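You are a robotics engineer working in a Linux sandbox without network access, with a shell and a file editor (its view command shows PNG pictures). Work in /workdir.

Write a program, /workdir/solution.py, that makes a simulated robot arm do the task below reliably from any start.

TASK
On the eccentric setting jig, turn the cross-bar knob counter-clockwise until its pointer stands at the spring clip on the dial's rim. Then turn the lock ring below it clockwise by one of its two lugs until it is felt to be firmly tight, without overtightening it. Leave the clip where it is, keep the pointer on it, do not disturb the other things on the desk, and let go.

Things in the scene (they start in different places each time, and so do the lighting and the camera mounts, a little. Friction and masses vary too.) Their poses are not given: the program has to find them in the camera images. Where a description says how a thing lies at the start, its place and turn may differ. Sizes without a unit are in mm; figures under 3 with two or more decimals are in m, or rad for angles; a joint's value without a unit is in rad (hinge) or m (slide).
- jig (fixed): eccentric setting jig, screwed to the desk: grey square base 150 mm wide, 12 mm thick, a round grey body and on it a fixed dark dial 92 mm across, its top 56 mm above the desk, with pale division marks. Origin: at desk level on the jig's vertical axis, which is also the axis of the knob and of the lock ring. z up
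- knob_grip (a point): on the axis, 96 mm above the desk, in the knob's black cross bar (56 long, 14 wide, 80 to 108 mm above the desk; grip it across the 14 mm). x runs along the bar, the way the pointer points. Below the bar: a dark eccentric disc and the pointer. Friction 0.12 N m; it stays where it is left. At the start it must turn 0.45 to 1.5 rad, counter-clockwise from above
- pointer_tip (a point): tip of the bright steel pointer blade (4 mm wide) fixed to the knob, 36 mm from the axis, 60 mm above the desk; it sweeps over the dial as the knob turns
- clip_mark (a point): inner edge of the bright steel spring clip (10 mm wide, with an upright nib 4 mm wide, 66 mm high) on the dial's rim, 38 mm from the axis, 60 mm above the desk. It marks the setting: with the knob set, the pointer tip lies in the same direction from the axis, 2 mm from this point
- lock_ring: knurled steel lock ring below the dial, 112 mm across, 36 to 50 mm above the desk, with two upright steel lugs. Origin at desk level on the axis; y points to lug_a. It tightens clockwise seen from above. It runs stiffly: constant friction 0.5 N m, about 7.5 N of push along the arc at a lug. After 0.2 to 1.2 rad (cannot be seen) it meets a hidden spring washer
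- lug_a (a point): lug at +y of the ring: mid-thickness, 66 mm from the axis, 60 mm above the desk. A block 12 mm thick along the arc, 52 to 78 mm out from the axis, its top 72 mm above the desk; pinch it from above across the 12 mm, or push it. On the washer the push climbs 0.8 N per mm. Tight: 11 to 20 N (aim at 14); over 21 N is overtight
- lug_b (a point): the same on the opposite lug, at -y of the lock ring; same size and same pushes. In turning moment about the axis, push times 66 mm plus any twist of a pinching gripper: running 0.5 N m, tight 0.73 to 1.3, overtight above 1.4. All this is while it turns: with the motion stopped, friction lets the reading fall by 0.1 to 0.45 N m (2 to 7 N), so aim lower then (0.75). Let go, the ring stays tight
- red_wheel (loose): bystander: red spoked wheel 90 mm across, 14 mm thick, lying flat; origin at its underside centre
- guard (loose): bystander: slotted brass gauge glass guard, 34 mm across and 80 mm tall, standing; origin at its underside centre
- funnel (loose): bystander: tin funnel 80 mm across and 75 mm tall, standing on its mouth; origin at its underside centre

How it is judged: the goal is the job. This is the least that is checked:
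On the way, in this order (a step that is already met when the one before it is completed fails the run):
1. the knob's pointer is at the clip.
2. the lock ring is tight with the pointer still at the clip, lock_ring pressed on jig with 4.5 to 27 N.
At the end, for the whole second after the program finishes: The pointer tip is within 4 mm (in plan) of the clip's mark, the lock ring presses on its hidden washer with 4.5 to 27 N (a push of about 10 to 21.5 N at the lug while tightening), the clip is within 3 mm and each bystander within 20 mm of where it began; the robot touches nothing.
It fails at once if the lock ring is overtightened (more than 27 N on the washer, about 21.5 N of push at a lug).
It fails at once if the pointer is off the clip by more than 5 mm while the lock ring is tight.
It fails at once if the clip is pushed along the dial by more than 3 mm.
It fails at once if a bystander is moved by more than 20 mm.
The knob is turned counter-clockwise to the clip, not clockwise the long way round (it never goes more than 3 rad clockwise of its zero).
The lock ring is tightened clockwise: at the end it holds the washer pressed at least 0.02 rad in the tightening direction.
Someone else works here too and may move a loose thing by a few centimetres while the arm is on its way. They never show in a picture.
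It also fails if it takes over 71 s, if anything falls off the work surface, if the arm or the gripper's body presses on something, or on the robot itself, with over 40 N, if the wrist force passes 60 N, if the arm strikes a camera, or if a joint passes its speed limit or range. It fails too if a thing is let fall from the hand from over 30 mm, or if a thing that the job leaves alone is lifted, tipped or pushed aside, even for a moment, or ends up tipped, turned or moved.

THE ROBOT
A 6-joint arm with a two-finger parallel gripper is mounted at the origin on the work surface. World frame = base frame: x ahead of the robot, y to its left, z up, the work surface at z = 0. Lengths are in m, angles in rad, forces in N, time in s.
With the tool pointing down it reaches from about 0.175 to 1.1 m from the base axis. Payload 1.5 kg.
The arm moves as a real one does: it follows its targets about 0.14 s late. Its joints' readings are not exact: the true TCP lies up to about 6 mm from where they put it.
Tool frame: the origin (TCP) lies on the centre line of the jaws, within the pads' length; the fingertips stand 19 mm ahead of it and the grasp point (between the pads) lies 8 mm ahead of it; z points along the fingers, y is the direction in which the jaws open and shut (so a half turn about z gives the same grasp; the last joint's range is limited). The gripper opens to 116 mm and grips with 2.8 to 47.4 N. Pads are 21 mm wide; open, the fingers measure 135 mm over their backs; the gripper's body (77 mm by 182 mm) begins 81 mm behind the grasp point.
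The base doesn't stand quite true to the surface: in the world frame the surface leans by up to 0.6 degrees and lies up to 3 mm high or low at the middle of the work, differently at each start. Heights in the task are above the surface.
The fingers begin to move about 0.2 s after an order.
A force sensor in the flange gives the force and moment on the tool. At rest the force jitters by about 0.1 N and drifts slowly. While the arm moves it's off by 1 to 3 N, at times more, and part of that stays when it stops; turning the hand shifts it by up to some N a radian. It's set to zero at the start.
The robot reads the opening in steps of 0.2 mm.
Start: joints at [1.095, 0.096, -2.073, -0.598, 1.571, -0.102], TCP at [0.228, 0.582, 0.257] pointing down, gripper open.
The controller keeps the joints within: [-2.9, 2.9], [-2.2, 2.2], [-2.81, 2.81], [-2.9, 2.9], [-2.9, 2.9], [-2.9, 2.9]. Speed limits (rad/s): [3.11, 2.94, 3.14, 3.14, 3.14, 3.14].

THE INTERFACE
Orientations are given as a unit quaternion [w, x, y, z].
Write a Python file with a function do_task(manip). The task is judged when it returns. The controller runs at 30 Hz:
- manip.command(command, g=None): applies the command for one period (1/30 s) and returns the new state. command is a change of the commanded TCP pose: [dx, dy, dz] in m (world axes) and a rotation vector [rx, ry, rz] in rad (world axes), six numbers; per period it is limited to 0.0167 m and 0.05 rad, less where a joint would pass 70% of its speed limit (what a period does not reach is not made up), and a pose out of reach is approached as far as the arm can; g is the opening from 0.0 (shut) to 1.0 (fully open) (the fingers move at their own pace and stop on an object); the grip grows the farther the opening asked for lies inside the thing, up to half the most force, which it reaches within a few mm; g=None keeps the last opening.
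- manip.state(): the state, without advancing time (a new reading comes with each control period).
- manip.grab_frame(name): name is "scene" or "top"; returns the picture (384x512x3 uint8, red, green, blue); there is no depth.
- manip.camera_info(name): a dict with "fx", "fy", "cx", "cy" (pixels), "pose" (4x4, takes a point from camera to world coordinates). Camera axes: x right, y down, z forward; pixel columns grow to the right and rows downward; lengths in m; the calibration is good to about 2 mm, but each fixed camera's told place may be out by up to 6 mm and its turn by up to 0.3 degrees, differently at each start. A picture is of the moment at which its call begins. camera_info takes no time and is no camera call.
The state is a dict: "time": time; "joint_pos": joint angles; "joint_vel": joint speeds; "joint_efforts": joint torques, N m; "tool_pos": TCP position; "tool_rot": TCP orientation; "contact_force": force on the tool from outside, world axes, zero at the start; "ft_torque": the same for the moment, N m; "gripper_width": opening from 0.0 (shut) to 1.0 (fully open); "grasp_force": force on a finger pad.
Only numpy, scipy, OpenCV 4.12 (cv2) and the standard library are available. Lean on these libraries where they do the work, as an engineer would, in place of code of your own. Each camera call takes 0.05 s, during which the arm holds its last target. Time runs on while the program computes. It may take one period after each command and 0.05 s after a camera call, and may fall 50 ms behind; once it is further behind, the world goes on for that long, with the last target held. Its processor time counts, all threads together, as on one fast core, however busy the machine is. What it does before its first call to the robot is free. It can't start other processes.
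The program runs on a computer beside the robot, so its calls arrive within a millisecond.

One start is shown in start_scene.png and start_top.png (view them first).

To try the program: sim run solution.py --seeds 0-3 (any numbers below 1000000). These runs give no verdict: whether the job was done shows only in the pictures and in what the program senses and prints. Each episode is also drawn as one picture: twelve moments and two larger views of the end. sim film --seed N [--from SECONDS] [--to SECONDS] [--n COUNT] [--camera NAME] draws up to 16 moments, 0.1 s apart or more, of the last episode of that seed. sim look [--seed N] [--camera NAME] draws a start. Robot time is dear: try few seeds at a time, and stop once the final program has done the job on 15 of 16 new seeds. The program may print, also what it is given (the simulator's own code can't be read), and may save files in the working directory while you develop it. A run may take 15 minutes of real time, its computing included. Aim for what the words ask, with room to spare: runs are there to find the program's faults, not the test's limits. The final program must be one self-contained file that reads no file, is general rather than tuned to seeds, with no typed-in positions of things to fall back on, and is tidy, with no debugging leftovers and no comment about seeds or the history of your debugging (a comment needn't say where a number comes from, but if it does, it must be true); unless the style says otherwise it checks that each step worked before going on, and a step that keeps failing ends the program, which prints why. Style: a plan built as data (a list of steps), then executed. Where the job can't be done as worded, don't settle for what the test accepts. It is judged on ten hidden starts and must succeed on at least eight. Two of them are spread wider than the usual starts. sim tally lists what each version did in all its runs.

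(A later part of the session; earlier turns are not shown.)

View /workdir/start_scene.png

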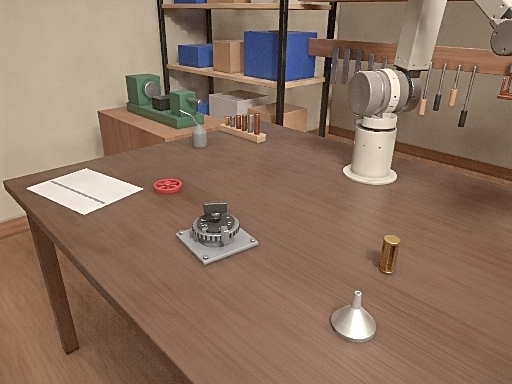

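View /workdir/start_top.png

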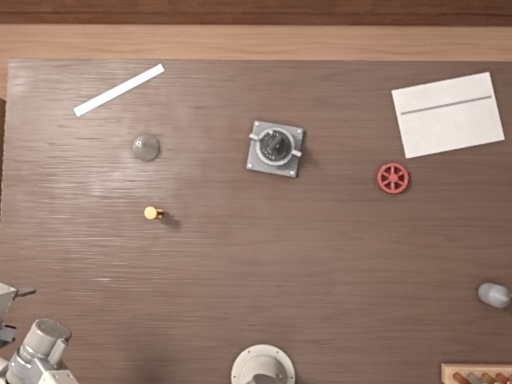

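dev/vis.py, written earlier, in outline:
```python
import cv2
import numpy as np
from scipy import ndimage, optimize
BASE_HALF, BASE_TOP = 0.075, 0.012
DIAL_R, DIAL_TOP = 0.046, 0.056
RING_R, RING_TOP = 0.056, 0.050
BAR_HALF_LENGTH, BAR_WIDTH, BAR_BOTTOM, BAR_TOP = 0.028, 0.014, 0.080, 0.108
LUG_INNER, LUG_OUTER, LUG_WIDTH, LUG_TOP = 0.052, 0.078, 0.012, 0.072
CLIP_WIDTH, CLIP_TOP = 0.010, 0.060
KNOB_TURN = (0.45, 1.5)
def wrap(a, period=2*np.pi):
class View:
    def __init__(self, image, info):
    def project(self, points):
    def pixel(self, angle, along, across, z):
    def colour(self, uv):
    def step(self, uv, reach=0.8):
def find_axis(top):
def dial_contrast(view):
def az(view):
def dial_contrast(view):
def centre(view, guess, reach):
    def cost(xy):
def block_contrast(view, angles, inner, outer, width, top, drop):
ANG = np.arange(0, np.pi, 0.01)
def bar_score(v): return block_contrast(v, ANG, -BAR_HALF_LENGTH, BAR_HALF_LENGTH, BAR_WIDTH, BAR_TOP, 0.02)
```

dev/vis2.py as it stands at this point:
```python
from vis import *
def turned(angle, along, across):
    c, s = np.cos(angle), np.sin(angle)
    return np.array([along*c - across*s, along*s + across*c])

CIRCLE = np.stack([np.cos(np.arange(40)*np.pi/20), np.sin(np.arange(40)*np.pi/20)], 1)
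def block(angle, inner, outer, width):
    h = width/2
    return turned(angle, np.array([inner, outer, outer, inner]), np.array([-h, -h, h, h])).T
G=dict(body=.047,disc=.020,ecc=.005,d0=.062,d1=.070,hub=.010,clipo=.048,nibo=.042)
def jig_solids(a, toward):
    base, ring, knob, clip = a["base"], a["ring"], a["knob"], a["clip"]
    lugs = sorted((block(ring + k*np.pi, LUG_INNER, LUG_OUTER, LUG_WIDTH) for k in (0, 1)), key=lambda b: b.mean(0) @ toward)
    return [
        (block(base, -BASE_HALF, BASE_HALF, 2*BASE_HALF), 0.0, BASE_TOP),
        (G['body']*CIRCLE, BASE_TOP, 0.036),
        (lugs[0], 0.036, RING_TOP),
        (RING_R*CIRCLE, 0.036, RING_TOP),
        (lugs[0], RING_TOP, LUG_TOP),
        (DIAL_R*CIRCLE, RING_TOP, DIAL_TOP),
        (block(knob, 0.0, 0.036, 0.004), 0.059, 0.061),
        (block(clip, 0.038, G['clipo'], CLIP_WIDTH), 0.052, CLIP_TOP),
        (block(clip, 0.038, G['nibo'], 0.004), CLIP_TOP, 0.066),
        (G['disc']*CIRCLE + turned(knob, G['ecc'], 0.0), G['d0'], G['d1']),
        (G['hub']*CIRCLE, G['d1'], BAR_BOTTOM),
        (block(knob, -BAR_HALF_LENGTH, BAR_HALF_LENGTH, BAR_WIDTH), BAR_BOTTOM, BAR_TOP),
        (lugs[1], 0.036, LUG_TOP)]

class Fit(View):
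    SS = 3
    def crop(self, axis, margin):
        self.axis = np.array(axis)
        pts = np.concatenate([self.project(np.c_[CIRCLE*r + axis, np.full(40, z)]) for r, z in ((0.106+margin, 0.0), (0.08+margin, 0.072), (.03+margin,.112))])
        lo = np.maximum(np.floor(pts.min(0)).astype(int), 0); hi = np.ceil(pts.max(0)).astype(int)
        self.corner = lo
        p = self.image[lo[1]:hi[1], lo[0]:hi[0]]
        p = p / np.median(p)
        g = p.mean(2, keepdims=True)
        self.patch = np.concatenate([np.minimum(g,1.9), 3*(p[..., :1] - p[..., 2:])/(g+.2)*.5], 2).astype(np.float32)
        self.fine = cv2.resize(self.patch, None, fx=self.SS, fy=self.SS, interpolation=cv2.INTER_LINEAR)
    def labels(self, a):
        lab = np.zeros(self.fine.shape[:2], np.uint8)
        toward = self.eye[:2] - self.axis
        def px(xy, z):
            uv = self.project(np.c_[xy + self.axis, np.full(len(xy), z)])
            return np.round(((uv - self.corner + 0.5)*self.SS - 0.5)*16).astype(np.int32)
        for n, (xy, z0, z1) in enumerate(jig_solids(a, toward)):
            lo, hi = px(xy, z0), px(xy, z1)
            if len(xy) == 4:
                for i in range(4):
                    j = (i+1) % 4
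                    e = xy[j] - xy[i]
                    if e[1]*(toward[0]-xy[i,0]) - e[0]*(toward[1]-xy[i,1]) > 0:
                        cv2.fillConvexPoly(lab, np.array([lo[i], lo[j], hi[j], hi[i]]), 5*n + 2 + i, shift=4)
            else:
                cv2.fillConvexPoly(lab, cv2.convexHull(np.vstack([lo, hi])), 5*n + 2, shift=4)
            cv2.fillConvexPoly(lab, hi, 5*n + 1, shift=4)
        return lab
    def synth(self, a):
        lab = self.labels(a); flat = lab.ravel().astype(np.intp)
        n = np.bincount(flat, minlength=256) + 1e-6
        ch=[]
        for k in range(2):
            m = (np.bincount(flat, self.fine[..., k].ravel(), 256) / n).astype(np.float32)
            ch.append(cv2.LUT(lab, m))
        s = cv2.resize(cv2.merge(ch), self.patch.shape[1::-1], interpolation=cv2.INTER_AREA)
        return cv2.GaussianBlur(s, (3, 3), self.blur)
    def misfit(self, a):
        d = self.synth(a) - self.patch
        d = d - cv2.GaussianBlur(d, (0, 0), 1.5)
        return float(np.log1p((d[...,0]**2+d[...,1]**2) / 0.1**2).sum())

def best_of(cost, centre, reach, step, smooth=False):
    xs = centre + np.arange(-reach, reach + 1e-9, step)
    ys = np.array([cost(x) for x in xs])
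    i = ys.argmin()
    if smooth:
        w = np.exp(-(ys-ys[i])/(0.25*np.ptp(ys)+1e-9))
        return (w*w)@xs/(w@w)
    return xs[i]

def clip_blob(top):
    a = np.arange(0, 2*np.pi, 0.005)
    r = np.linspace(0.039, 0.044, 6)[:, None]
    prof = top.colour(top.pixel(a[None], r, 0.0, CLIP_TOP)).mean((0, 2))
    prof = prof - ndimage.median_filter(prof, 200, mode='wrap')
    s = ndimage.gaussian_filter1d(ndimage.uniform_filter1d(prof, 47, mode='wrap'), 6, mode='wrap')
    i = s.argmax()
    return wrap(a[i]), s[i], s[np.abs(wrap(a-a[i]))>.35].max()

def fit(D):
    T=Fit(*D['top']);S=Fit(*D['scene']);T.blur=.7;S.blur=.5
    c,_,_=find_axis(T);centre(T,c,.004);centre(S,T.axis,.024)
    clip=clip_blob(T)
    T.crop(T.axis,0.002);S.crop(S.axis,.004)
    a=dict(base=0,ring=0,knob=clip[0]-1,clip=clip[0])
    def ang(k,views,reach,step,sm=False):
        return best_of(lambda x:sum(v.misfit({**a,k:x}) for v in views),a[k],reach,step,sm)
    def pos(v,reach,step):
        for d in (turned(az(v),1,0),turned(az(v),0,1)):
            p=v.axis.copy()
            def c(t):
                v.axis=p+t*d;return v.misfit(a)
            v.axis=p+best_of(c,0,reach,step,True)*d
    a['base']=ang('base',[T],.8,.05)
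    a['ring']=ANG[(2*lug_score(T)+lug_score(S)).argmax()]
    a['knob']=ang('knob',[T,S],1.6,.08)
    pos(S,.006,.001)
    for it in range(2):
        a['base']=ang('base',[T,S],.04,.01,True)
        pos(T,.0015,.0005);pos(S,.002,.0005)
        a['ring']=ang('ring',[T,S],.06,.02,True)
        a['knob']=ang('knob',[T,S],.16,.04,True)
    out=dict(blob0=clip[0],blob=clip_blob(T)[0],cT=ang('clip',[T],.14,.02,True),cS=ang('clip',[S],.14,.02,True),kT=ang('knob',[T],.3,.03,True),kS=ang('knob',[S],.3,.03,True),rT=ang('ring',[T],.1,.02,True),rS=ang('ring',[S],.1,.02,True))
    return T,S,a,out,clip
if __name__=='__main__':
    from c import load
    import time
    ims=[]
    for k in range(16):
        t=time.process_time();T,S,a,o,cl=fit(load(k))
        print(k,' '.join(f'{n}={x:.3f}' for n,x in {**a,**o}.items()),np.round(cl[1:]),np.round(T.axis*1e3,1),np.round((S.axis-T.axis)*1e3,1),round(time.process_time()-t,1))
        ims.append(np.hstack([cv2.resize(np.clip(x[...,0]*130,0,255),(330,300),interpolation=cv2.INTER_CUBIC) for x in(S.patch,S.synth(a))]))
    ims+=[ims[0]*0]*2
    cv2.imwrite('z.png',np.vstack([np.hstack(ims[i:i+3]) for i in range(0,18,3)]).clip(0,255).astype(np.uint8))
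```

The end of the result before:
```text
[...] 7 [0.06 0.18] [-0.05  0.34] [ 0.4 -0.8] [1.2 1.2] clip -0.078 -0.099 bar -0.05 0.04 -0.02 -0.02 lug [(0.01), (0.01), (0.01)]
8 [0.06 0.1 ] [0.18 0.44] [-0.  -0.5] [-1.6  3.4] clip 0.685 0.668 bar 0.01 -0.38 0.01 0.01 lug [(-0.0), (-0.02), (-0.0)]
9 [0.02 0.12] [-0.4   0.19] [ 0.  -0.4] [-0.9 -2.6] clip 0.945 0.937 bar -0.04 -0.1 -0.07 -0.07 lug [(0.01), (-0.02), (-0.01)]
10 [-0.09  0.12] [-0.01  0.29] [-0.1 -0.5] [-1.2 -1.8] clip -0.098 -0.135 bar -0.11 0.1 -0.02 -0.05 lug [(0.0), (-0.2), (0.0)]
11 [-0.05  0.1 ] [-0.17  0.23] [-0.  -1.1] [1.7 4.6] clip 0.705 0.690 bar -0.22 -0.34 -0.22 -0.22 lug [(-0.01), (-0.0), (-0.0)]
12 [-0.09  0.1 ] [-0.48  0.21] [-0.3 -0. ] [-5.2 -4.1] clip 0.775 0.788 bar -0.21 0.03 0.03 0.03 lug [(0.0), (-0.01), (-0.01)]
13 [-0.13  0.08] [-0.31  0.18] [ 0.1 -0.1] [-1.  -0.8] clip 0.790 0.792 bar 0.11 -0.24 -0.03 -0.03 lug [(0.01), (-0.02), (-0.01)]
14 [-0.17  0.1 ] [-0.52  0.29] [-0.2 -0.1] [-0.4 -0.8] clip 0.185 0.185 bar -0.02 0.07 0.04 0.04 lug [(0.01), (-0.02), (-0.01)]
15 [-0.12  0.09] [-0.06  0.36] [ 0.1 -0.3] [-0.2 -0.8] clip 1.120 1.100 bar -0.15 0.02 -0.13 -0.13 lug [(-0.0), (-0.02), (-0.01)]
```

```bash
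cd /workdir; python3 - <<'E'
v=open('dev/vis.py').read()+open('dev/vis2.py').read().split("if __name__")[0].replace("from vis import *","")
open('dev/exp1.py','w').write(v+'''
from scipy.spatial.transform import Rotation as R
import pickle
def do_task(m):
    D={n:(np.mean([m.grab_frame(n) for _ in range(3)],0).astype(np.float32),m.camera_info(n)) for n in('top','scene')}
    T=View(*D['top']);c,_,_=find_axis(T);centre(T,c,.004);c=T.axis;clip=clip_blob(T)[0];knob=-.15;ring=1.44
    s=m.state();P=s['tool_pos'].copy();Q=R.from_quat(s['tool_rot'],scalar_first=True);L=[];tag=['']
    def step(p,yaw,w):
        nonlocal P,Q,s
        q=R.from_euler('z',yaw)*R.from_euler('x',np.pi)
        s=m.command(np.r_[p-P,(q*Q.inv()).as_rotvec()],w/.116);P=np.array(p);Q=q
        L.append(dict(s,P=P,yaw=yaw,w=w,tag=tag[0]))
    Y=[Q.as_euler('xyz')[2]]
    def go(p,yaw,w,t,name,stop=None):
        tag[0]=name;p0=P.copy();y0=Y[0];n=int(t*30)
        for i in range(1,n+1):
            u=i/n
            if stop is None:u=u*u*(3-2*u)
            Y[0]=y0+(yaw-y0)*u
            step(p0+(np.array(p)-p0)*u,Y[0],w)
            if stop and stop():return
    F=lambda:s['contact_force']
    go([*c,.16],knob,.006,2.8,'go');go(P,knob,.006,.5,'rest')
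    go([*c,.141],knob,.006,.6,'go');go(P,knob,.006,.5,'rest');f0=F().copy()
    go([*c,.113],knob,.006,3.5,'touch',lambda:F()[2]-f0[2]>3);z=s['tool_pos'][2];go(P,knob,.006,.6,'hold')
    go([*c,z+.008],knob,.05,.8,'up');go([*c,z-.02],knob,.05,1,'down');go(P,knob,.05,.5,'rest');f0=F().copy()
    tag[0]='close';w=.046
    def yield_():
        f=(F()-f0)[:2];return np.r_[f*0.0004/30,0]
    for i in range(120):
        w=max(w-.012/30,.008);step(P+yield_(),knob,w)
    tag[0]='turn'
    for y in np.linspace(knob,clip,60):step(P+yield_(),y,w)
    Y[0]=clip;tag[0]='hold2'
    for i in range(30):step(P+yield_(),clip,w)
    c=s['tool_pos'][:2].copy()
    go(P,clip,.05,.8,'open');go([*c,z+.06],clip,.05,1,'up');go(P,clip,.05,.3,'rest')
    im={n:m.grab_frame(n) for n in('top','scene')}
    lug=lambda a,h:[*(c+turned(a,.068,0)),h]
    go(lug(ring,z+.02),ring,.04,1.5,'go');go(lug(ring,z-.052),ring,.04,1.8,'down');go(P,ring,.04,.5,'rest');f0=F().copy()
    tag[0]='close2';w=.036
    for i in range(100):
        w=max(w-.012/30,.009);step(P+yield_(),ring,w)
    tag[0]='ring';a=ring
    while ring-a<1.4:
        d=turned(a-.005,.068,0)-turned(a,.068,0);a-=.005;r=turned(a,1,0)
        step(P+np.r_[d+r*(r@yield_()[:2]),0],a,w)
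        if (F()-f0)[:2]@turned(a,0,1)>14.5:break
    Y[0]=a;go(P,a,w,1,'hold3');go(P,a,.04,1,'open');go(P+[0,0,.08],a,.04,1,'up')
    pickle.dump((L,im,c,D),open('/workdir/dev/exp1.pkl','wb'));print(T.axis,c,z,clip,ring-a)
''')
E
sim run dev/exp1.py --seeds 5; python3 -c "import matplotlib"
```

```text
seed 5: ran (35.7 s)
  peaks (forces smoothed over 0.04 s; joint_speed as a share of its limit): {'wrist_N': 54.93, 'joint_speed': 0.26}
  printed:
    [ 0.63235107 -0.05846191] [ 0.62244567 -0.06168755] 0.1301388896821782 0.5150000000000001 0.879999999999991
seed 5 drawn, picture: /workdir/pics/film_17_5.png
1 run
Traceback (most recent call last):
  File "<string>", line 1, in <module>
    import matplotlib
ModuleNotFoundError: No module named 'matplotlib'
```

View /workdir/pics/film_17_5.png

```bash
cd /workdir; cat > dev/show.py <<'E'
import pickle,numpy as np,sys
from scipy.spatial.transform import Rotation as R
np.set_printoptions(precision=2,suppress=True,linewidth=200,floatmode='fixed')
L=pickle.load(open('dev/exp1.pkl','rb'))[0]
for i,s in enumerate(L):
    if i%(2 if s['tag'] in('hold',) else 6)==0:
        y=R.from_quat(s['tool_rot'],scalar_first=True).as_euler('xyz')[2]
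        print('%.2f %-6s'%(s['time'],s['tag']),s['P']*1e3,(s['tool_pos']-s['P'])*1e3,'y %.3f %.3f w %.1f %.1f g %.1f'%(s['yaw'],y-s['yaw'],s['w']*1e3,s['gripper_width']*116,s['grasp_force']),s['contact_force'],s['ft_torque'])
E
python3 dev/show.py
```

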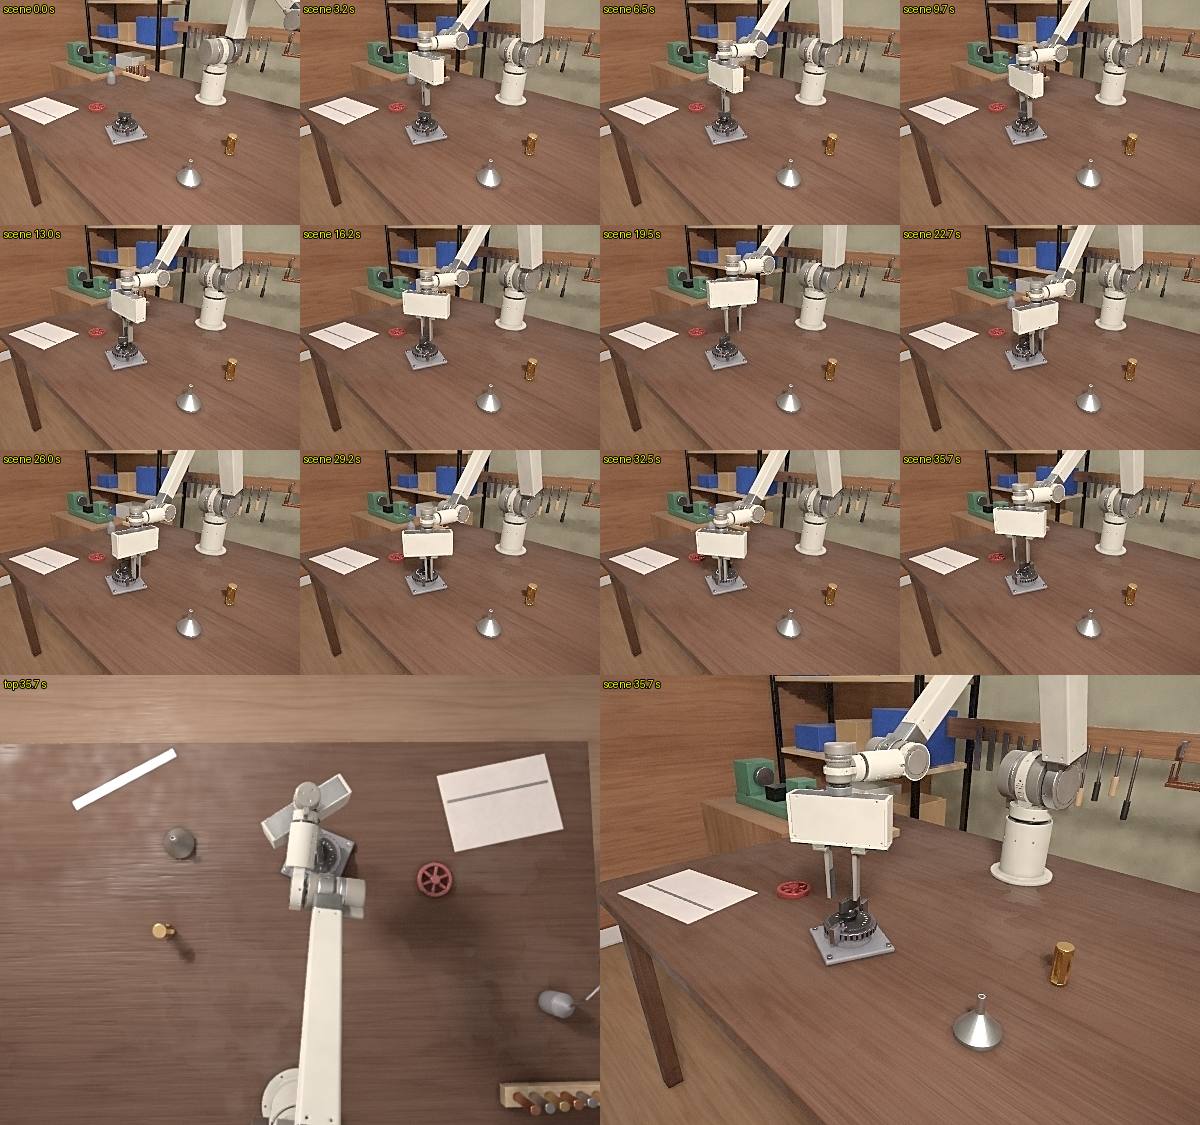

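```text
0.33 go     [227.63 581.39 256.64] [-0.17  0.28  0.05] y 1.197 0.001 w 6.0 115.9 g 0.0 [-0.03 -0.16  0.07] [0.00 0.01 0.00]
0.53 go     [235.42 569.07 254.78] [-6.92 11.39  2.92] y 1.171 0.024 w 6.0 114.6 g 0.0 [-0.70  0.92 -0.46] [ 0.06  0.03 -0.00]
0.73 go     [253.55 540.41 250.45] [-13.28  21.42   4.36] y 1.111 0.044 w 6.0 91.1 g 0.0 [-0.80  0.18  0.15] [ 0.03  0.03 -0.01]
0.93 go     [280.23 498.23 244.08] [-18.04  29.27   5.29] y 1.022 0.061 w 6.0 65.0 g 0.0 [-0.62  0.95  0.52] [ 0.03 -0.00  0.00]
1.13 go     [313.70 445.31 236.09] [-22.43  36.53   6.57] y 0.911 0.077 w 6.0 38.8 g 0.0 [-0.37  0.85  0.86] [ 0.02 -0.03 -0.01]
1.33 go     [352.19 384.46 226.90] [-25.88  41.91   7.44] y 0.783 0.088 w 6.0 12.5 g 0.0 [ 0.25  1.31 -0.60] [-0.00 -0.05  0.00]
1.53 go     [393.92 318.48 216.93] [-28.16  45.39   7.99] y 0.644 0.093 w 6.0 6.2 g 0.0 [ 1.77 -0.08 -0.24] [ 0.01 -0.05 -0.01]
1.73 go     [437.13 250.17 206.62] [-29.30  46.95   8.64] y 0.500 0.096 w 6.0 6.0 g 0.0 [ 1.42 -0.66  0.43] [ 0.01 -0.09 -0.02]
1.93 go     [480.05 182.33 196.37] [-29.01  46.65  11.56] y 0.357 0.094 w 6.0 6.0 g 0.0 [1.97 0.44 0.11] [-0.01 -0.12 -0.04]
2.13 go     [520.90 117.75 186.61] [-33.38  43.11   5.87] y 0.221 0.088 w 6.0 6.0 g 0.0 [1.75 0.01 0.17] [-0.02 -0.12 -0.05]
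2.33 go     [557.91  59.23 177.78] [-30.49  39.39   5.92] y 0.098 0.082 w 6.0 6.0 g 0.0 [ 1.39 -0.88 -0.15] [-0.05 -0.16 -0.06]
2.53 go     [589.31   9.58 170.28] [-26.83  33.47   5.11] y -0.007 0.068 w 6.0 6.0 g 0.0 [ 2.63 -1.39  0.20] [-0.06 -0.15 -0.05]
2.73 go     [613.34 -28.41 164.54] [-21.74  25.43   4.03] y -0.087 0.051 w 6.0 6.0 g 0.0 [ 2.80 -0.47  0.17] [-0.07 -0.18 -0.07]
2.93 go     [628.22 -51.93 160.99] [-12.83  15.44   3.13] y -0.136 0.031 w 6.0 6.0 g 0.0 [ 4.00 -1.74  0.05] [-0.10 -0.18 -0.09]
3.13 rest   [632.35 -58.46 160.00] [-2.67  4.04  1.49] y -0.150 0.008 w 6.0 6.0 g 0.0 [ 2.54 -1.62  0.20] [-0.10 -0.19 -0.08]
3.33 rest   [632.35 -58.46 160.00] [-0.28  1.10  0.93] y -0.150 0.001 w 6.0 6.0 g 0.0 [ 2.50 -1.05  0.05] [-0.08 -0.15 -0.08]
3.53 rest   [632.35 -58.46 160.00] [0.18 1.00 1.35] y -0.150 0.001 w 6.0 6.0 g 0.0 [ 2.43 -1.08 -0.12] [-0.09 -0.16 -0.06]
3.73 go     [632.35 -58.46 157.60] [0.32 0.98 3.12] y -0.150 0.001 w 6.0 6.0 g 0.0 [ 2.64 -0.88 -0.33] [-0.10 -0.17 -0.08]
3.93 go     [632.35 -58.46 148.92] [1.29 0.13 7.74] y -0.150 -0.000 w 6.0 6.0 g 0.0 [ 2.40 -1.59  0.39] [-0.09 -0.16 -0.08]
4.13 go     [632.35 -58.46 141.65] [ 3.43 -0.38  7.77] y -0.150 -0.000 w 6.0 6.0 g 0.0 [ 2.52 -0.77  0.01] [-0.10 -0.19 -0.08]
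4.33 rest   [632.35 -58.46 141.00] [1.35 0.02 1.81] y -0.150 -0.000 w 6.0 6.0 g 0.0 [ 2.76 -0.89  0.28] [-0.08 -0.17 -0.09]
4.53 rest   [632.35 -58.46 141.00] [0.62 0.16 1.06] y -0.150 -0.000 w 6.0 6.0 g 0.0 [ 2.79 -1.12  0.52] [-0.07 -0.19 -0.08]
4.73 touch  [632.35 -58.46 140.73] [0.36 0.21 1.11] y -0.150 -0.000 w 6.0 6.0 g 0.0 [ 3.06 -0.74  0.55] [-0.08 -0.19 -0.10]
4.93 touch  [632.35 -58.46 139.13] [0.46 0.20 2.51] y -0.150 -0.000 w 6.0 6.0 g 0.0 [ 2.73 -1.12  0.45] [-0.08 -0.18 -0.10]
5.13 touch  [632.35 -58.46 137.53] [0.21 0.23 1.95] y -0.150 -0.000 w 6.0 6.0 g 0.0 [ 2.86 -1.15  0.43] [-0.07 -0.18 -0.11]
5.33 touch  [632.35 -58.46 135.93] [0.19 0.25 1.84] y -0.150 -0.000 w 6.0 6.0 g 0.0 [ 2.97 -1.22 -0.01] [-0.07 -0.18 -0.09]
5.53 touch  [632.35 -58.46 134.33] [0.21 0.24 1.87] y -0.150 -0.000 w 6.0 6.0 g 0.0 [ 3.19 -1.37 -0.03] [-0.09 -0.19 -0.10]
5.73 touch  [632.35 -58.46 132.73] [0.21 0.23 1.87] y -0.150 -0.000 w 6.0 6.0 g 0.0 [ 3.18 -1.19  0.26] [-0.11 -0.21 -0.09]
5.93 touch  [632.35 -58.46 131.13] [0.19 0.24 1.86] y -0.150 -0.000 w 6.0 6.0 g 0.0 [ 2.76 -1.31  0.45] [-0.09 -0.18 -0.09]
6.13 touch  [632.35 -58.46 129.53] [0.19 0.24 1.86] y -0.150 -0.000 w 6.0 6.0 g 0.0 [ 3.09 -1.16  0.30] [-0.09 -0.19 -0.08]
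6.33 hold   [632.35 -58.46 128.20] [0.32 0.23 1.87] y -0.150 -0.000 w 6.0 6.0 g 6.4 [-6.19  0.17 13.10] [ 0.33  1.84 -0.01]
6.40 hold   [632.35 -58.46 128.20] [0.35 0.22 1.86] y -0.150 -0.000 w 6.0 6.0 g 7.6 [-8.21  0.65 15.36] [0.42 2.27 0.00]
6.47 hold   [632.35 -58.46 128.20] [0.34 0.22 1.84] y -0.150 -0.000 w 6.0 6.0 g 7.7 [-8.47  0.48 15.58] [ 0.43  2.33 -0.01]
6.53 hold   [632.35 -58.46 128.20] [0.35 0.21 1.85] y -0.150 -0.000 w 6.0 6.0 g 7.7 [-8.56  0.74 15.75] [ 0.43  2.35 -0.00]
6.60 hold   [632.35 -58.46 128.20] [0.35 0.22 1.86] y -0.150 -0.000 w 6.0 6.0 g 7.8 [-8.61  0.67 15.69] [ 0.44  2.37 -0.00]
6.67 hold   [632.35 -58.46 128.20] [0.34 0.21 1.84] y -0.150 -0.000 w 6.0 6.0 g 7.8 [-8.61  0.72 15.72] [0.44 2.36 0.00]
6.73 hold   [632.35 -58.46 128.20] [0.34 0.23 1.85] y -0.150 -0.000 w 6.0 6.0 g 7.8 [-8.74  0.60 15.77] [ 0.45  2.38 -0.00]
6.80 hold   [632.35 -58.46 128.20] [0.34 0.23 1.84] y -0.150 -0.000 w 6.0 6.0 g 7.8 [-8.92  0.72 15.82] [0.45 2.38 0.00]
6.87 hold   [632.35 -58.46 128.20] [0.34 0.22 1.84] y -0.150 -0.000 w 6.0 6.0 g 7.8 [-8.78  0.68 15.73] [0.44 2.37 0.00]
6.93 up     [632.35 -58.46 128.25] [0.35 0.22 1.79] y -0.150 -0.000 w 50.0 6.0 g 7.8 [-8.59  0.58 15.76] [ 0.45  2.37 -0.01]
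7.13 up     [632.35 -58.46 130.24] [ 0.27 -0.34 -0.18] y -0.150 -0.000 w 50.0 7.5 g 7.3 [-7.99 -4.83 14.76] [-0.66  2.12  0.01]
7.33 up     [632.35 -58.46 133.79] [ 0.28 -1.64 -3.55] y -0.150 -0.000 w 50.0 30.8 g 4.0 [ 1.66 -9.47  7.95] [-1.78  0.10 -0.02]
7.53 up     [632.35 -58.46 137.02] [-1.13  0.11 -5.68] y -0.150 -0.000 w 50.0 49.2 g 0.0 [ 2.92 -1.04 -0.17] [-0.09 -0.18 -0.09]
7.73 down   [632.35 -58.46 138.05] [-1.50  0.39 -1.96] y -0.150 -0.000 w 50.0 49.9 g 0.0 [ 2.89 -0.94 -0.39] [-0.12 -0.18 -0.08]
7.93 down   [632.35 -58.46 134.28] [-1.53  0.49  2.68] y -0.150 -0.000 w 50.0 49.9 g 0.0 [ 2.76 -1.12 -0.66] [-0.10 -0.17 -0.07]
8.13 down   [632.35 -58.46 126.92] [-0.65  0.35  8.08] y -0.150 -0.000 w 50.0 49.9 g 0.0 [ 2.70 -0.74  0.34] [-0.08 -0.17 -0.07]
8.33 down   [632.35 -58.46 118.67] [0.77 0.10 7.50] y -0.150 -0.000 w 50.0 49.9 g 0.0 [ 2.90 -0.78  0.52] [-0.07 -0.17 -0.09]
8.53 down   [632.35 -58.46 112.21] [ 2.09 -0.16  6.38] y -0.150 -0.000 w 50.0 49.9 g 0.0 [ 2.80 -0.93  0.17] [-0.08 -0.16 -0.09]
8.73 rest   [632.35 -58.46 110.14] [ 2.36 -0.22  3.47] y -0.150 -0.000 w 50.0 49.9 g 0.0 [ 3.28 -1.14  0.13] [-0.07 -0.19 -0.08]
8.93 rest   [632.35 -58.46 110.14] [0.67 0.13 1.25] y -0.150 -0.000 w 50.0 49.9 g 0.0 [ 2.71 -1.35  0.36] [-0.09 -0.18 -0.08]
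9.13 rest   [632.35 -58.46 110.14] [0.45 0.17 1.09] y -0.150 -0.000 w 50.0 49.9 g 0.0 [ 3.02 -1.03  0.19] [-0.07 -0.19 -0.09]
9.33 close  [632.34 -58.46 110.14] [0.30 0.18 0.97] y -0.150 -0.000 w 44.4 49.9 g 0.0 [ 2.99 -1.25  0.48] [-0.09 -0.18 -0.09]
9.53 close  [632.35 -58.38 110.14] [0.35 0.92 0.88] y -0.150 -0.000 w 42.0 45.1 g 2.6 [ 4.01  3.66 -0.30] [ 0.97 -0.47 -0.14]
9.73 close  [632.45 -57.77 110.14] [0.26 1.28 0.77] y -0.150 -0.001 w 39.6 42.6 g 5.4 [3.54 9.62 1.12] [ 2.20 -0.29 -0.18]
9.93 close  [632.46 -56.88 110.14] [0.29 1.47 0.74] y -0.150 -0.000 w 37.2 40.2 g 7.2 [1.51 9.09 2.39] [ 2.11  0.12 -0.18]
10.13 close  [632.01 -56.09 110.14] [0.38 1.26 0.51] y -0.150 -0.001 w 34.8 38.0 g 19.2 [-7.94  8.17 15.51] [ 2.11  2.23 -0.22]
10.33 close  [631.07 -55.45 110.14] [1.18 0.78 0.44] y -0.150 -0.001 w 32.4 37.6 g 20.1 [-8.31  5.06 19.23] [ 1.62  2.30 -0.22]
10.53 close  [630.18 -54.96 110.14] [1.97 0.41 0.39] y -0.150 -0.002 w 30.0 37.3 g 20.0 [-8.09  4.72 22.32] [ 1.54  2.28 -0.23]
10.73 close  [629.27 -54.52 110.14] [2.73 0.09 0.31] y -0.150 -0.002 w 27.6 37.1 g 19.9 [-7.68  3.68 25.98] [ 1.41  2.19 -0.23]
10.93 close  [628.39 -54.07 110.14] [2.75 0.20 0.27] y -0.150 -0.002 w 25.2 34.9 g 20.2 [-8.03  4.98 25.66] [ 1.76  2.25 -0.22]
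11.13 close  [627.54 -53.58 110.14] [2.74 0.19 0.30] y -0.150 -0.002 w 22.8 33.0 g 20.2 [-7.12  4.39 24.90] [ 1.58  2.13 -0.22]
11.33 close  [626.76 -53.14 110.14] [2.77 0.08 0.31] y -0.150 -0.002 w 20.4 31.5 g 20.1 [-5.95  3.47 23.56] [ 1.39  1.92 -0.22]
11.53 close  [626.03 -52.77 110.14] [ 2.81 -0.05  0.33] y -0.150 -0.002 w 18.0 30.1 g 20.2 [-5.53  3.12 23.04] [ 1.23  1.80 -0.23]
11.73 close  [625.36 -52.43 110.14] [ 2.82 -0.23  0.35] y -0.150 -0.002 w 15.6 28.9 g 20.4 [-5.10  2.71 22.55] [ 1.11  1.74 -0.25]
11.93 close  [624.72 -52.14 110.14] [ 2.85 -0.39  0.36] y -0.150 -0.002 w 13.2 27.7 g 20.2 [-4.71  1.59 21.79] [ 0.92  1.57 -0.22]
12.13 close  [624.14 -51.93 110.14] [ 2.86 -0.55  0.37] y -0.150 -0.003 w 10.8 26.8 g 20.4 [-3.74  1.41 20.60] [ 0.82  1.45 -0.26]
12.33 close  [623.63 -51.75 110.14] [ 2.88 -0.70  0.39] y -0.150 -0.003 w 8.4 26.0 g 20.0 [-2.99  0.50 20.04] [ 0.61  1.16 -0.21]
12.53 close  [623.16 -51.61 110.14] [ 2.91 -0.85  0.42] y -0.150 -0.003 w 8.0 25.3 g 20.4 [-2.51  0.09 19.39] [ 0.55  1.15 -0.23]
12.73 close  [622.73 -51.53 110.14] [ 2.92 -0.94  0.42] y -0.150 -0.003 w 8.0 24.6 g 20.1 [-1.04 -0.82 18.18] [ 0.31  0.79 -0.22]
12.93 close  [622.38 -51.50 110.14] [ 2.91 -1.01  0.42] y -0.150 -0.003 w 8.0 23.9 g 20.4 [-1.88 -1.20 18.69] [ 0.25  1.00 -0.24]
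13.13 close  [622.08 -51.52 110.14] [ 2.98 -1.00  0.46] y -0.150 -0.003 w 8.0 23.8 g 20.2 [-0.86 -1.84 16.82] [ 0.06  0.73 -0.22]
13.33 turn   [621.80 -51.57 110.14] [ 3.02 -1.01  0.48] y -0.116 -0.034 w 8.0 23.4 g 20.2 [ 1.63 -2.61 15.56] [-0.13  0.31 -0.24]
13.53 turn   [621.60 -51.76 110.14] [ 2.90 -1.34  0.46] y -0.049 -0.050 w 8.0 23.4 g 20.7 [-0.51 -6.00 16.54] [-0.76  0.71 -0.30]
13.73 turn   [621.27 -52.28 110.14] [ 2.81 -1.52  0.44] y 0.019 -0.052 w 8.0 23.6 g 21.3 [ -1.06 -10.94  16.47] [-1.74  0.87 -0.34]
13.93 turn   [620.91 -53.17 110.14] [ 2.78 -1.38  0.39] y 0.087 -0.051 w 8.0 23.6 g 21.9 [ -0.22 -15.41  14.15] [-2.83  0.75 -0.43]
14.13 turn   [620.56 -54.45 110.14] [ 2.80 -0.95  0.37] y 0.154 -0.050 w 8.0 23.6 g 22.3 [ -2.13 -17.33  14.58] [-3.35  0.97 -0.44]
14.33 turn   [620.21 -55.64 110.14] [ 2.82 -0.77  0.37] y 0.222 -0.049 w 8.0 23.6 g 22.0 [ -0.55 -15.37  14.13] [-2.95  0.73 -0.40]
14.53 turn   [619.94 -56.75 110.14] [ 2.85 -0.65  0.37] y 0.290 -0.049 w 8.0 23.6 g 21.9 [ -0.58 -14.30  13.59] [-2.78  0.60 -0.37]
14.73 turn   [619.71 -57.78 110.14] [ 2.90 -0.61  0.38] y 0.357 -0.049 w 8.0 23.6 g 21.8 [  0.87 -13.61  12.46] [-2.72  0.37 -0.35]
14.93 turn   [619.54 -58.78 110.14] [ 2.94 -0.60  0.38] y 0.425 -0.049 w 8.0 23.6 g 21.8 [  1.39 -13.76  11.34] [-2.68  0.18 -0.34]
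15.13 turn   [619.47 -59.74 110.14] [ 2.95 -0.62  0.39] y 0.492 -0.049 w 8.0 23.6 g 21.7 [  3.24 -13.52   9.46] [-2.68 -0.23 -0.35]
15.33 hold2  [619.55 -60.72 110.14] [ 2.87 -0.49  0.42] y 0.515 -0.015 w 8.0 23.6 g 21.4 [  5.80 -12.95   6.01] [-2.62 -0.79 -0.33]
15.53 hold2  [619.77 -61.58 110.14] [2.66 0.11 0.43] y 0.515 -0.003 w 8.0 23.4 g 21.0 [  5.42 -10.55   6.65] [-2.14 -0.77 -0.29]
15.73 hold2  [619.95 -62.25 110.14] [2.48 0.69 0.41] y 0.515 -0.001 w 8.0 23.4 g 20.8 [ 5.04 -8.67  7.51] [-1.71 -0.61 -0.27]
15.93 hold2  [620.07 -62.79 110.14] [2.37 1.16 0.41] y 0.515 -0.001 w 8.0 23.4 g 20.6 [ 4.00 -6.97  8.40] [-1.37 -0.46 -0.26]
16.13 hold2  [620.13 -63.20 110.14] [2.30 1.52 0.39] y 0.515 -0.000 w 8.0 23.4 g 20.4 [ 3.64 -5.63  8.72] [-1.10 -0.34 -0.23]
16.33 open   [620.14 -63.31 110.14] [2.30 1.61 0.39] y 0.515 0.000 w 50.0 23.4 g 20.3 [ 3.03 -4.93  9.11] [-0.93 -0.27 -0.21]
16.53 open   [620.14 -63.31 110.14] [ 1.45  2.53 -0.42] y 0.515 0.002 w 50.0 35.6 g 0.0 [ 1.98 -0.19  0.30] [-0.02 -0.11 -0.02]
16.73 open   [620.14 -63.31 110.14] [-0.01  1.89 -1.46] y 0.515 0.001 w 50.0 49.6 g 0.0 [ 1.82 -0.16 -0.01] [-0.01 -0.12 -0.02]
16.93 open   [620.14 -63.31 110.14] [-0.00  0.74 -0.05] y 0.515 0.000 w 50.0 49.9 g 0.0 [ 1.70 -0.16  0.56] [-0.02 -0.11 -0.02]
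17.13 up     [620.25 -63.24 114.03] [-0.26  0.41 -3.19] y 0.515 -0.000 w 50.0 49.9 g 0.0 [ 1.51 -0.15  0.08] [-0.02 -0.10 -0.03]
17.33 up     [620.74 -62.89 130.88] [ -2.50   0.43 -13.18] y 0.515 -0.000 w 50.0 49.9 g 0.0 [ 1.95 -0.16  0.28] [-0.03 -0.12 -0.03]
17.53 up     [621.41 -62.42 154.13] [ -4.07   0.15 -17.71] y 0.515 -0.000 w 50.0 49.9 g 0.0 [ 1.43 -0.13 -0.38] [-0.02 -0.11 -0.03]
17.73 up     [622.04 -61.97 176.11] [ -0.72  -1.13 -13.40] y 0.515 -0.001 w 50.0 49.9 g 0.0 [ 2.15  0.05 -0.54] [-0.04 -0.13 -0.02]
17.93 up     [622.42 -61.71 189.12] [-0.05 -1.61 -6.63] y 0.515 -0.002 w 50.0 49.9 g 0.0 [ 1.79 -0.97 -0.17] [-0.03 -0.12 -0.03]
18.13 rest   [622.45 -61.69 190.14] [ 0.33 -1.13  0.55] y 0.515 -0.002 w 50.0 49.9 g 0.0 [ 1.59 -0.51 -0.18] [-0.04 -0.12 -0.00]
18.43 go     [622.46 -61.59 190.08] [-0.01  0.24  0.42] y 0.516 -0.001 w 40.0 49.9 g 0.0 [ 1.75 -0.33  0.06] [-0.05 -0.10 -0.01]
18.63 go     [623.02 -57.30 187.54] [-0.45 -2.81  2.97] y 0.575 -0.044 w 40.0 48.6 g 0.0 [ 1.03 -0.41 -0.19] [-0.05 -0.10 -0.00]
18.83 go     [624.24 -48.06 182.05] [-0.77 -6.07  8.08] y 0.702 -0.087 w 40.0 40.2 g 0.0 [ 1.09 -0.36  0.20] [-0.06 -0.09 -0.01]
19.03 go     [625.85 -35.78 174.77] [ 0.39 -8.33 10.81] y 0.870 -0.115 w 40.0 40.0 g 0.0 [1.07 0.25 0.08] [-0.04 -0.07 -0.01]
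19.23 go     [627.62 -22.38 166.82] [ 1.50 -9.18 12.18] y 1.054 -0.125 w 40.0 40.0 g 0.0 [ 1.28 -0.30  0.07] [-0.02 -0.05  0.02]
19.43 go     [629.27  -9.78 159.34] [ 2.32 -8.58 12.33] y 1.227 -0.118 w 40.0 40.0 g 0.0 [ 0.59 -0.90  0.73] [-0.05 -0.02  0.03]
19.63 go     [630.57   0.10 153.48] [ 2.77 -6.54 11.18] y 1.363 -0.092 w 40.0 40.0 g 0.0 [ 0.14  0.66 -0.50] [-0.02 -0.00  0.02]
19.83 go     [631.26   5.34 150.37] [ 3.04 -3.13  8.97] y 1.435 -0.048 w 40.0 40.0 g 0.0 [-0.37 -0.52  0.17] [-0.06  0.04  0.03]
20.03 down   [631.31   5.73 149.01] [ 3.77 -0.07  7.44] y 1.440 -0.007 w 40.0 40.0 g 0.0 [-0.15 -0.87  0.54] [-0.06  0.01  0.02]
20.23 down   [631.31   5.73 143.65] [1.34 0.25 6.40] y 1.440 -0.001 w 40.0 40.0 g 0.0 [-0.11 -0.54  0.18] [-0.04  0.04  0.02]
20.43 down   [631.31   5.73 134.92] [0.52 0.32 7.18] y 1.440 -0.000 w 40.0 40.0 g 0.0 [-0.29 -0.58  0.11] [-0.05  0.03  0.01]
20.63 down   [631.31   5.73 124.02] [0.29 0.37 8.16] y 1.440 -0.000 w 40.0 40.0 g 0.0 [-0.35 -0.63  0.24] [-0.07  0.03  0.03]
20.83 down   [631.31   5.73 112.14] [0.21 0.43 8.64] y 1.440 -0.000 w 40.0 40.0 g 0.0 [-0.45 -0.47  0.61] [-0.04  0.04  0.01]
21.03 down   [631.31   5.73 100.45] [0.16 0.43 8.41] y 1.440 -0.000 w 40.0 40.0 g 0.0 [-0.19 -0.51  0.91] [-0.03  0.04 -0.00]
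21.23 down   [631.31   5.73  90.15] [0.15 0.44 7.44] y 1.440 -0.000 w 40.0 40.0 g 0.0 [ 0.38 -0.51  0.53] [-0.04  0.03  0.02]
21.43 down   [631.31   5.73  82.41] [0.13 0.44 5.66] y 1.440 -0.000 w 40.0 40.0 g 0.0 [ 0.02 -0.66  0.29] [-0.03  0.03  0.01]
21.63 down   [631.31   5.73  78.43] [0.13 0.44 3.12] y 1.440 -0.000 w 40.0 40.0 g 0.0 [-0.07 -0.56  0.29] [-0.04  0.03  0.02]
21.83 rest   [631.31   5.73  78.14] [0.15 0.44 0.95] y 1.440 -0.000 w 40.0 40.0 g 0.0 [ 0.21 -0.31  0.11] [-0.04  0.02  0.01]
22.03 rest   [631.31   5.73  78.14] [0.29 0.42 0.99] y 1.440 -0.000 w 40.0 40.0 g 0.0 [-0.40 -0.25  0.39] [-0.03  0.02  0.01]
22.23 close2 [631.31   5.73  78.14] [0.29 0.42 0.99] y 1.440 -0.000 w 35.6 40.0 g 0.0 [-0.45 -0.41 -0.01] [-0.03  0.03  0.01]
22.43 close2 [631.30   5.73  78.14] [0.31 0.42 1.00] y 1.440 -0.000 w 33.2 38.5 g 0.0 [-0.36 -0.16  0.39] [-0.03  0.01 -0.00]
22.63 close2 [631.28   5.74  78.14] [0.31 0.42 0.98] y 1.440 -0.000 w 30.8 33.7 g 0.0 [-0.09 -0.58  0.20] [-0.04  0.02  0.01]
22.83 close2 [631.27   5.73  78.14] [0.32 0.42 0.99] y 1.440 -0.000 w 28.4 31.1 g 0.0 [-0.45 -0.56  0.42] [-0.03  0.03  0.00]
23.03 close2 [631.25   5.73  78.14] [0.35 0.42 0.99] y 1.440 -0.000 w 26.0 28.7 g 0.0 [-0.28 -0.39  0.33] [-0.03  0.03  0.02]
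23.23 close2 [631.23   5.72  78.14] [0.19 0.46 0.43] y 1.440 -0.000 w 23.6 26.3 g 0.0 [-0.52 -0.53  0.15] [-0.05  0.03  0.02]
23.43 close2 [631.21   5.71  78.14] [0.20 0.46 0.41] y 1.440 -0.000 w 21.2 23.9 g 0.0 [-0.12 -0.36  0.09] [-0.03  0.04 -0.00]
23.63 close2 [631.21   5.70  78.14] [0.20 0.47 0.43] y 1.440 -0.000 w 18.8 21.5 g 0.0 [-0.39 -0.46  0.16] [-0.03  0.03  0.01]
23.83 close2 [631.20   5.69  78.14] [-0.14  0.51  0.18] y 1.440 -0.000 w 16.4 19.1 g 0.0 [-0.06 -0.29 -0.06] [-0.06  0.03  0.01]
24.03 close2 [631.19   5.68  78.14] [-0.52  0.57 -0.09] y 1.440 -0.000 w 14.0 16.8 g 0.0 [-0.49 -0.41 -0.16] [-0.04  0.01  0.02]
24.23 close2 [631.16   5.66  78.14] [-0.50  0.57 -0.09] y 1.440 0.000 w 11.6 14.4 g 0.0 [-0.33 -0.68 -0.01] [-0.05  0.02  0.02]
24.43 close2 [631.14   5.63  78.14] [-0.47  0.61 -0.08] y 1.440 0.000 w 9.2 12.0 g 0.0 [-0.33 -0.50  0.14] [-0.05  0.03  0.01]
24.63 close2 [631.12   5.61  78.14] [-0.45  0.63 -0.09] y 1.440 0.000 w 9.0 9.6 g 0.0 [-0.28 -0.57 -0.03] [-0.05  0.03  0.03]
24.83 close2 [631.10   5.59  78.14] [-0.44  0.56 -0.09] y 1.440 0.000 w 9.0 9.1 g 0.0 [-0.45 -0.57 -0.09] [-0.03  0.01  0.02]
25.03 close2 [631.08   5.58  78.14] [-0.17  0.56  0.10] y 1.440 0.000 w 9.0 9.1 g 0.0 [-0.33 -0.49  0.16] [-0.03  0.03  0.01]
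25.23 close2 [631.05   5.55  78.14] [-0.16  0.58  0.09] y 1.440 0.000 w 9.0 9.1 g 0.0 [-0.16 -0.65 -0.19] [-0.05  0.03  0.02]
25.43 close2 [631.04   5.53  78.14] [-0.15  0.61  0.09] y 1.440 0.000 w 9.0 9.1 g 0.0 [-0.12 -0.68  0.11] [-0.04  0.02  0.02]
25.63 ring   [632.04   5.37  78.14] [-1.14  0.77  0.10] y 1.425 0.015 w 9.0 9.1 g 0.0 [-0.31 -0.47 -0.18] [-0.05  0.03  0.03]
25.83 ring   [634.06   5.03  78.14] [-3.15  1.11  0.10] y 1.395 0.021 w 9.0 9.1 g 0.0 [-0.42 -0.60  0.01] [-0.05  0.02  0.01]
26.03 ring   [636.06   4.63  78.14] [-1.06  1.13  2.90] y 1.365 0.021 w 9.0 9.1 g 0.0 [-0.61 -0.24  0.46] [-0.03  0.04  0.00]
26.23 ring   [638.05   4.17  78.14] [-0.45  1.35  2.80] y 1.335 0.021 w 9.0 9.1 g 0.0 [-0.06 -0.13 -0.11] [-0.01  0.02  0.00]
26.43 ring   [640.02   3.68  78.14] [-1.09  1.71  1.12] y 1.305 0.022 w 9.0 9.1 g 0.0 [-0.31 -0.30 -0.36] [-0.03  0.01  0.02]
26.63 ring   [641.99   3.13  78.14] [-1.07  2.09  0.89] y 1.275 0.022 w 9.0 9.1 g 0.0 [-0.27 -0.06 -0.18] [-0.01  0.02 -0.01]
26.83 ring   [643.94   2.52  78.14] [-1.08  1.78  0.83] y 1.245 0.022 w 9.0 9.1 g 0.0 [-0.44 -0.26  0.07] [-0.00  0.03  0.00]
27.03 ring   [645.87   1.86  78.14] [-1.08  0.99  0.81] y 1.215 0.020 w 9.0 9.1 g 0.0 [ 0.14 -0.21 -0.18] [-0.01  0.01 -0.00]
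27.23 ring   [647.77   1.13  78.14] [-1.06  0.85  0.80] y 1.185 0.020 w 9.0 9.1 g 0.0 [-0.33 -0.24  0.14] [-0.02  0.03  0.01]
27.43 ring   [649.66   0.35  78.14] [-1.06  0.89  0.79] y 1.155 0.020 w 9.0 9.1 g 0.0 [ 0.01 -0.05 -0.31] [-0.00  0.02  0.00]
27.63 ring   [651.52  -0.47  78.14] [-1.04  0.93  0.80] y 1.125 0.020 w 9.0 9.1 g 0.0 [-0.36 -0.08  0.30] [-0.01  0.00  0.00]
27.83 ring   [653.37  -1.35  78.14] [-1.46  1.41  0.61] y 1.095 0.020 w 9.0 8.9 g 4.4 [-7.50  4.69  7.42] [ 0.88  1.46 -0.02]
28.03 ring   [655.19  -2.27  78.14] [-1.95  2.17  0.60] y 1.065 0.021 w 9.0 8.9 g 4.9 [-9.00  3.63  9.69] [ 0.64  1.76 -0.08]
28.23 ring   [656.98  -3.24  78.14] [-1.81  2.45  0.64] y 1.035 0.021 w 9.0 8.9 g 4.8 [-7.05  5.77  7.62] [ 1.13  1.46 -0.04]
28.43 ring   [658.81  -4.17  78.14] [-1.75  2.71  0.66] y 1.005 0.022 w 9.0 8.9 g 4.8 [-6.22  6.59  7.71] [ 1.27  1.39 -0.04]
28.63 ring   [660.63  -5.12  78.14] [-1.69  2.94  0.66] y 0.975 0.022 w 9.0 8.9 g 4.8 [-6.52  7.54  7.02] [ 1.41  1.30 -0.05]
28.83 ring   [662.42  -6.12  78.14] [-1.62  3.12  0.67] y 0.945 0.022 w 9.0 8.9 g 4.8 [-6.00  7.51  6.33] [ 1.47  1.20 -0.02]
29.03 ring   [664.19  -7.15  78.14] [-1.56  3.31  0.69] y 0.915 0.022 w 9.0 8.9 g 4.8 [-5.52  8.06  6.46] [ 1.57  1.14 -0.03]
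29.23 ring   [665.96  -8.20  78.14] [-1.51  3.45  0.69] y 0.885 0.022 w 9.0 8.9 g 4.8 [-4.89  8.72  6.23] [ 1.64  1.04 -0.04]
29.43 ring   [667.71  -9.29  78.14] [-1.46  3.56  0.70] y 0.855 0.022 w 9.0 8.9 g 4.8 [-4.85  8.60  5.67] [ 1.68  1.00 -0.02]
29.63 ring   [669.43 -10.43  78.14] [-1.41  3.65  0.71] y 0.825 0.022 w 9.0 8.9 g 4.8 [-4.32  8.53  5.54] [ 1.72  0.94 -0.03]
29.83 ring   [671.10 -11.64  78.14] [-1.34  3.76  0.72] y 0.795 0.023 w 9.0 8.9 g 4.8 [-4.41  8.52  5.44] [ 1.75  0.90 -0.03]
30.03 ring   [672.74 -12.88  78.14] [-1.29  3.85  0.71] y 0.765 0.023 w 9.0 8.9 g 4.8 [-3.43  8.61  5.24] [ 1.79  0.81 -0.03]
30.23 ring   [674.37 -14.16  78.14] [-1.26  3.89  0.71] y 0.735 0.023 w 9.0 8.9 g 4.8 [-3.38  9.12  5.14] [ 1.80  0.78 -0.04]
30.43 ring   [675.96 -15.48  78.14] [-1.21  3.95  0.73] y 0.705 0.023 w 9.0 8.9 g 4.7 [-2.80  9.17  5.00] [ 1.79  0.73 -0.04]
30.63 ring   [677.50 -16.85  78.14] [-1.18  3.98  0.70] y 0.675 0.023 w 9.0 8.9 g 4.7 [-2.89  9.30  4.97] [ 1.78  0.72 -0.05]
30.83 ring   [679.00 -18.27  78.14] [-1.14  4.03  0.69] y 0.645 0.023 w 9.0 8.9 g 4.9 [-2.67  9.19  4.99] [ 1.81  0.74 -0.07]
31.03 ring   [680.41 -19.76  78.14] [-1.16  4.29  0.67] y 0.615 0.023 w 9.0 8.9 g 5.5 [-3.35  9.76  6.08] [ 1.96  0.93 -0.09]
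31.23 ring   [681.71 -21.35  78.14] [-1.28  4.94  0.63] y 0.585 0.023 w 9.0 8.9 g 7.1 [-6.36 11.42  8.43] [ 2.35  1.47 -0.12]
31.43 hold3  [682.71 -22.73  78.14] [-1.14  5.26  0.62] y 0.560 0.018 w 9.0 8.9 g 8.0 [-6.87 13.70  9.32] [ 2.68  1.63 -0.16]
31.63 hold3  [682.71 -22.73  78.14] [-0.54  4.66  0.63] y 0.560 0.005 w 9.0 8.9 g 8.2 [-7.58 13.90  9.88] [ 2.74  1.73 -0.15]
31.83 hold3  [682.71 -22.73  78.14] [-0.52  4.65  0.62] y 0.560 0.003 w 9.0 8.9 g 8.2 [-7.29 13.67  9.69] [ 2.75  1.67 -0.14]
32.03 hold3  [682.71 -22.73  78.14] [-0.53  4.66  0.62] y 0.560 0.003 w 9.0 8.9 g 8.2 [-7.06 13.32  9.58] [ 2.74  1.67 -0.14]
32.23 hold3  [682.71 -22.73  78.14] [-0.54  4.65  0.62] y 0.560 0.003 w 9.0 8.9 g 8.2 [-6.95 13.75  9.64] [ 2.75  1.66 -0.14]
32.43 open   [682.71 -22.73  78.14] [-0.53  4.65  0.62] y 0.560 0.003 w 40.0 8.9 g 8.2 [-7.08 13.64  9.64] [ 2.75  1.66 -0.14]
32.63 open   [682.71 -22.73  78.14] [-0.57  4.75  0.59] y 0.560 0.003 w 40.0 10.3 g 9.3 [-10.07  15.07  11.57] [ 2.92  2.26 -0.18]
32.83 open   [682.71 -22.73  78.14] [-1.62  5.26 -0.11] y 0.560 0.001 w 40.0 33.5 g 19.3 [-32.99  22.28  34.43] [ 3.90  7.02 -0.78]
33.03 open   [682.71 -22.73  78.14] [-2.07  5.31 -0.44] y 0.560 0.000 w 40.0 39.5 g 19.8 [-35.57  20.78  33.59] [ 3.57  7.44 -0.90]
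33.23 open   [682.71 -22.73  78.14] [-2.09  5.33 -0.45] y 0.560 0.000 w 40.0 39.5 g 20.0 [-35.49  21.50  34.26] [ 3.64  7.44 -0.91]
33.43 up     [682.71 -22.73  78.40] [-2.10  5.33 -0.72] y 0.560 0.000 w 40.0 39.5 g 20.0 [-35.31  21.21  34.32] [ 3.65  7.44 -0.90]
33.63 up     [682.71 -22.73  89.17] [ -2.44   5.39 -11.14] y 0.560 0.001 w 40.0 39.7 g 16.4 [-15.94  18.25  15.61] [ 3.46  3.41 -0.44]
33.83 up     [682.71 -22.73 110.19] [ -5.14   4.75 -24.13] y 0.560 0.001 w 40.0 39.8 g 3.7 [-0.85  6.81 -7.86] [ 1.74  0.50 -0.05]
34.03 up     [682.71 -22.73 133.76] [ -1.26   1.01 -20.69] y 0.560 -0.002 w 40.0 40.0 g 0.0 [ 1.40 -0.59  1.10] [-0.03 -0.12 -0.02]
34.23 up     [682.71 -22.73 152.21] [  0.81   0.03 -11.31] y 0.560 -0.002 w 40.0 40.0 g 0.0 [1.18 0.12 0.43] [-0.02 -0.10 -0.03]
```

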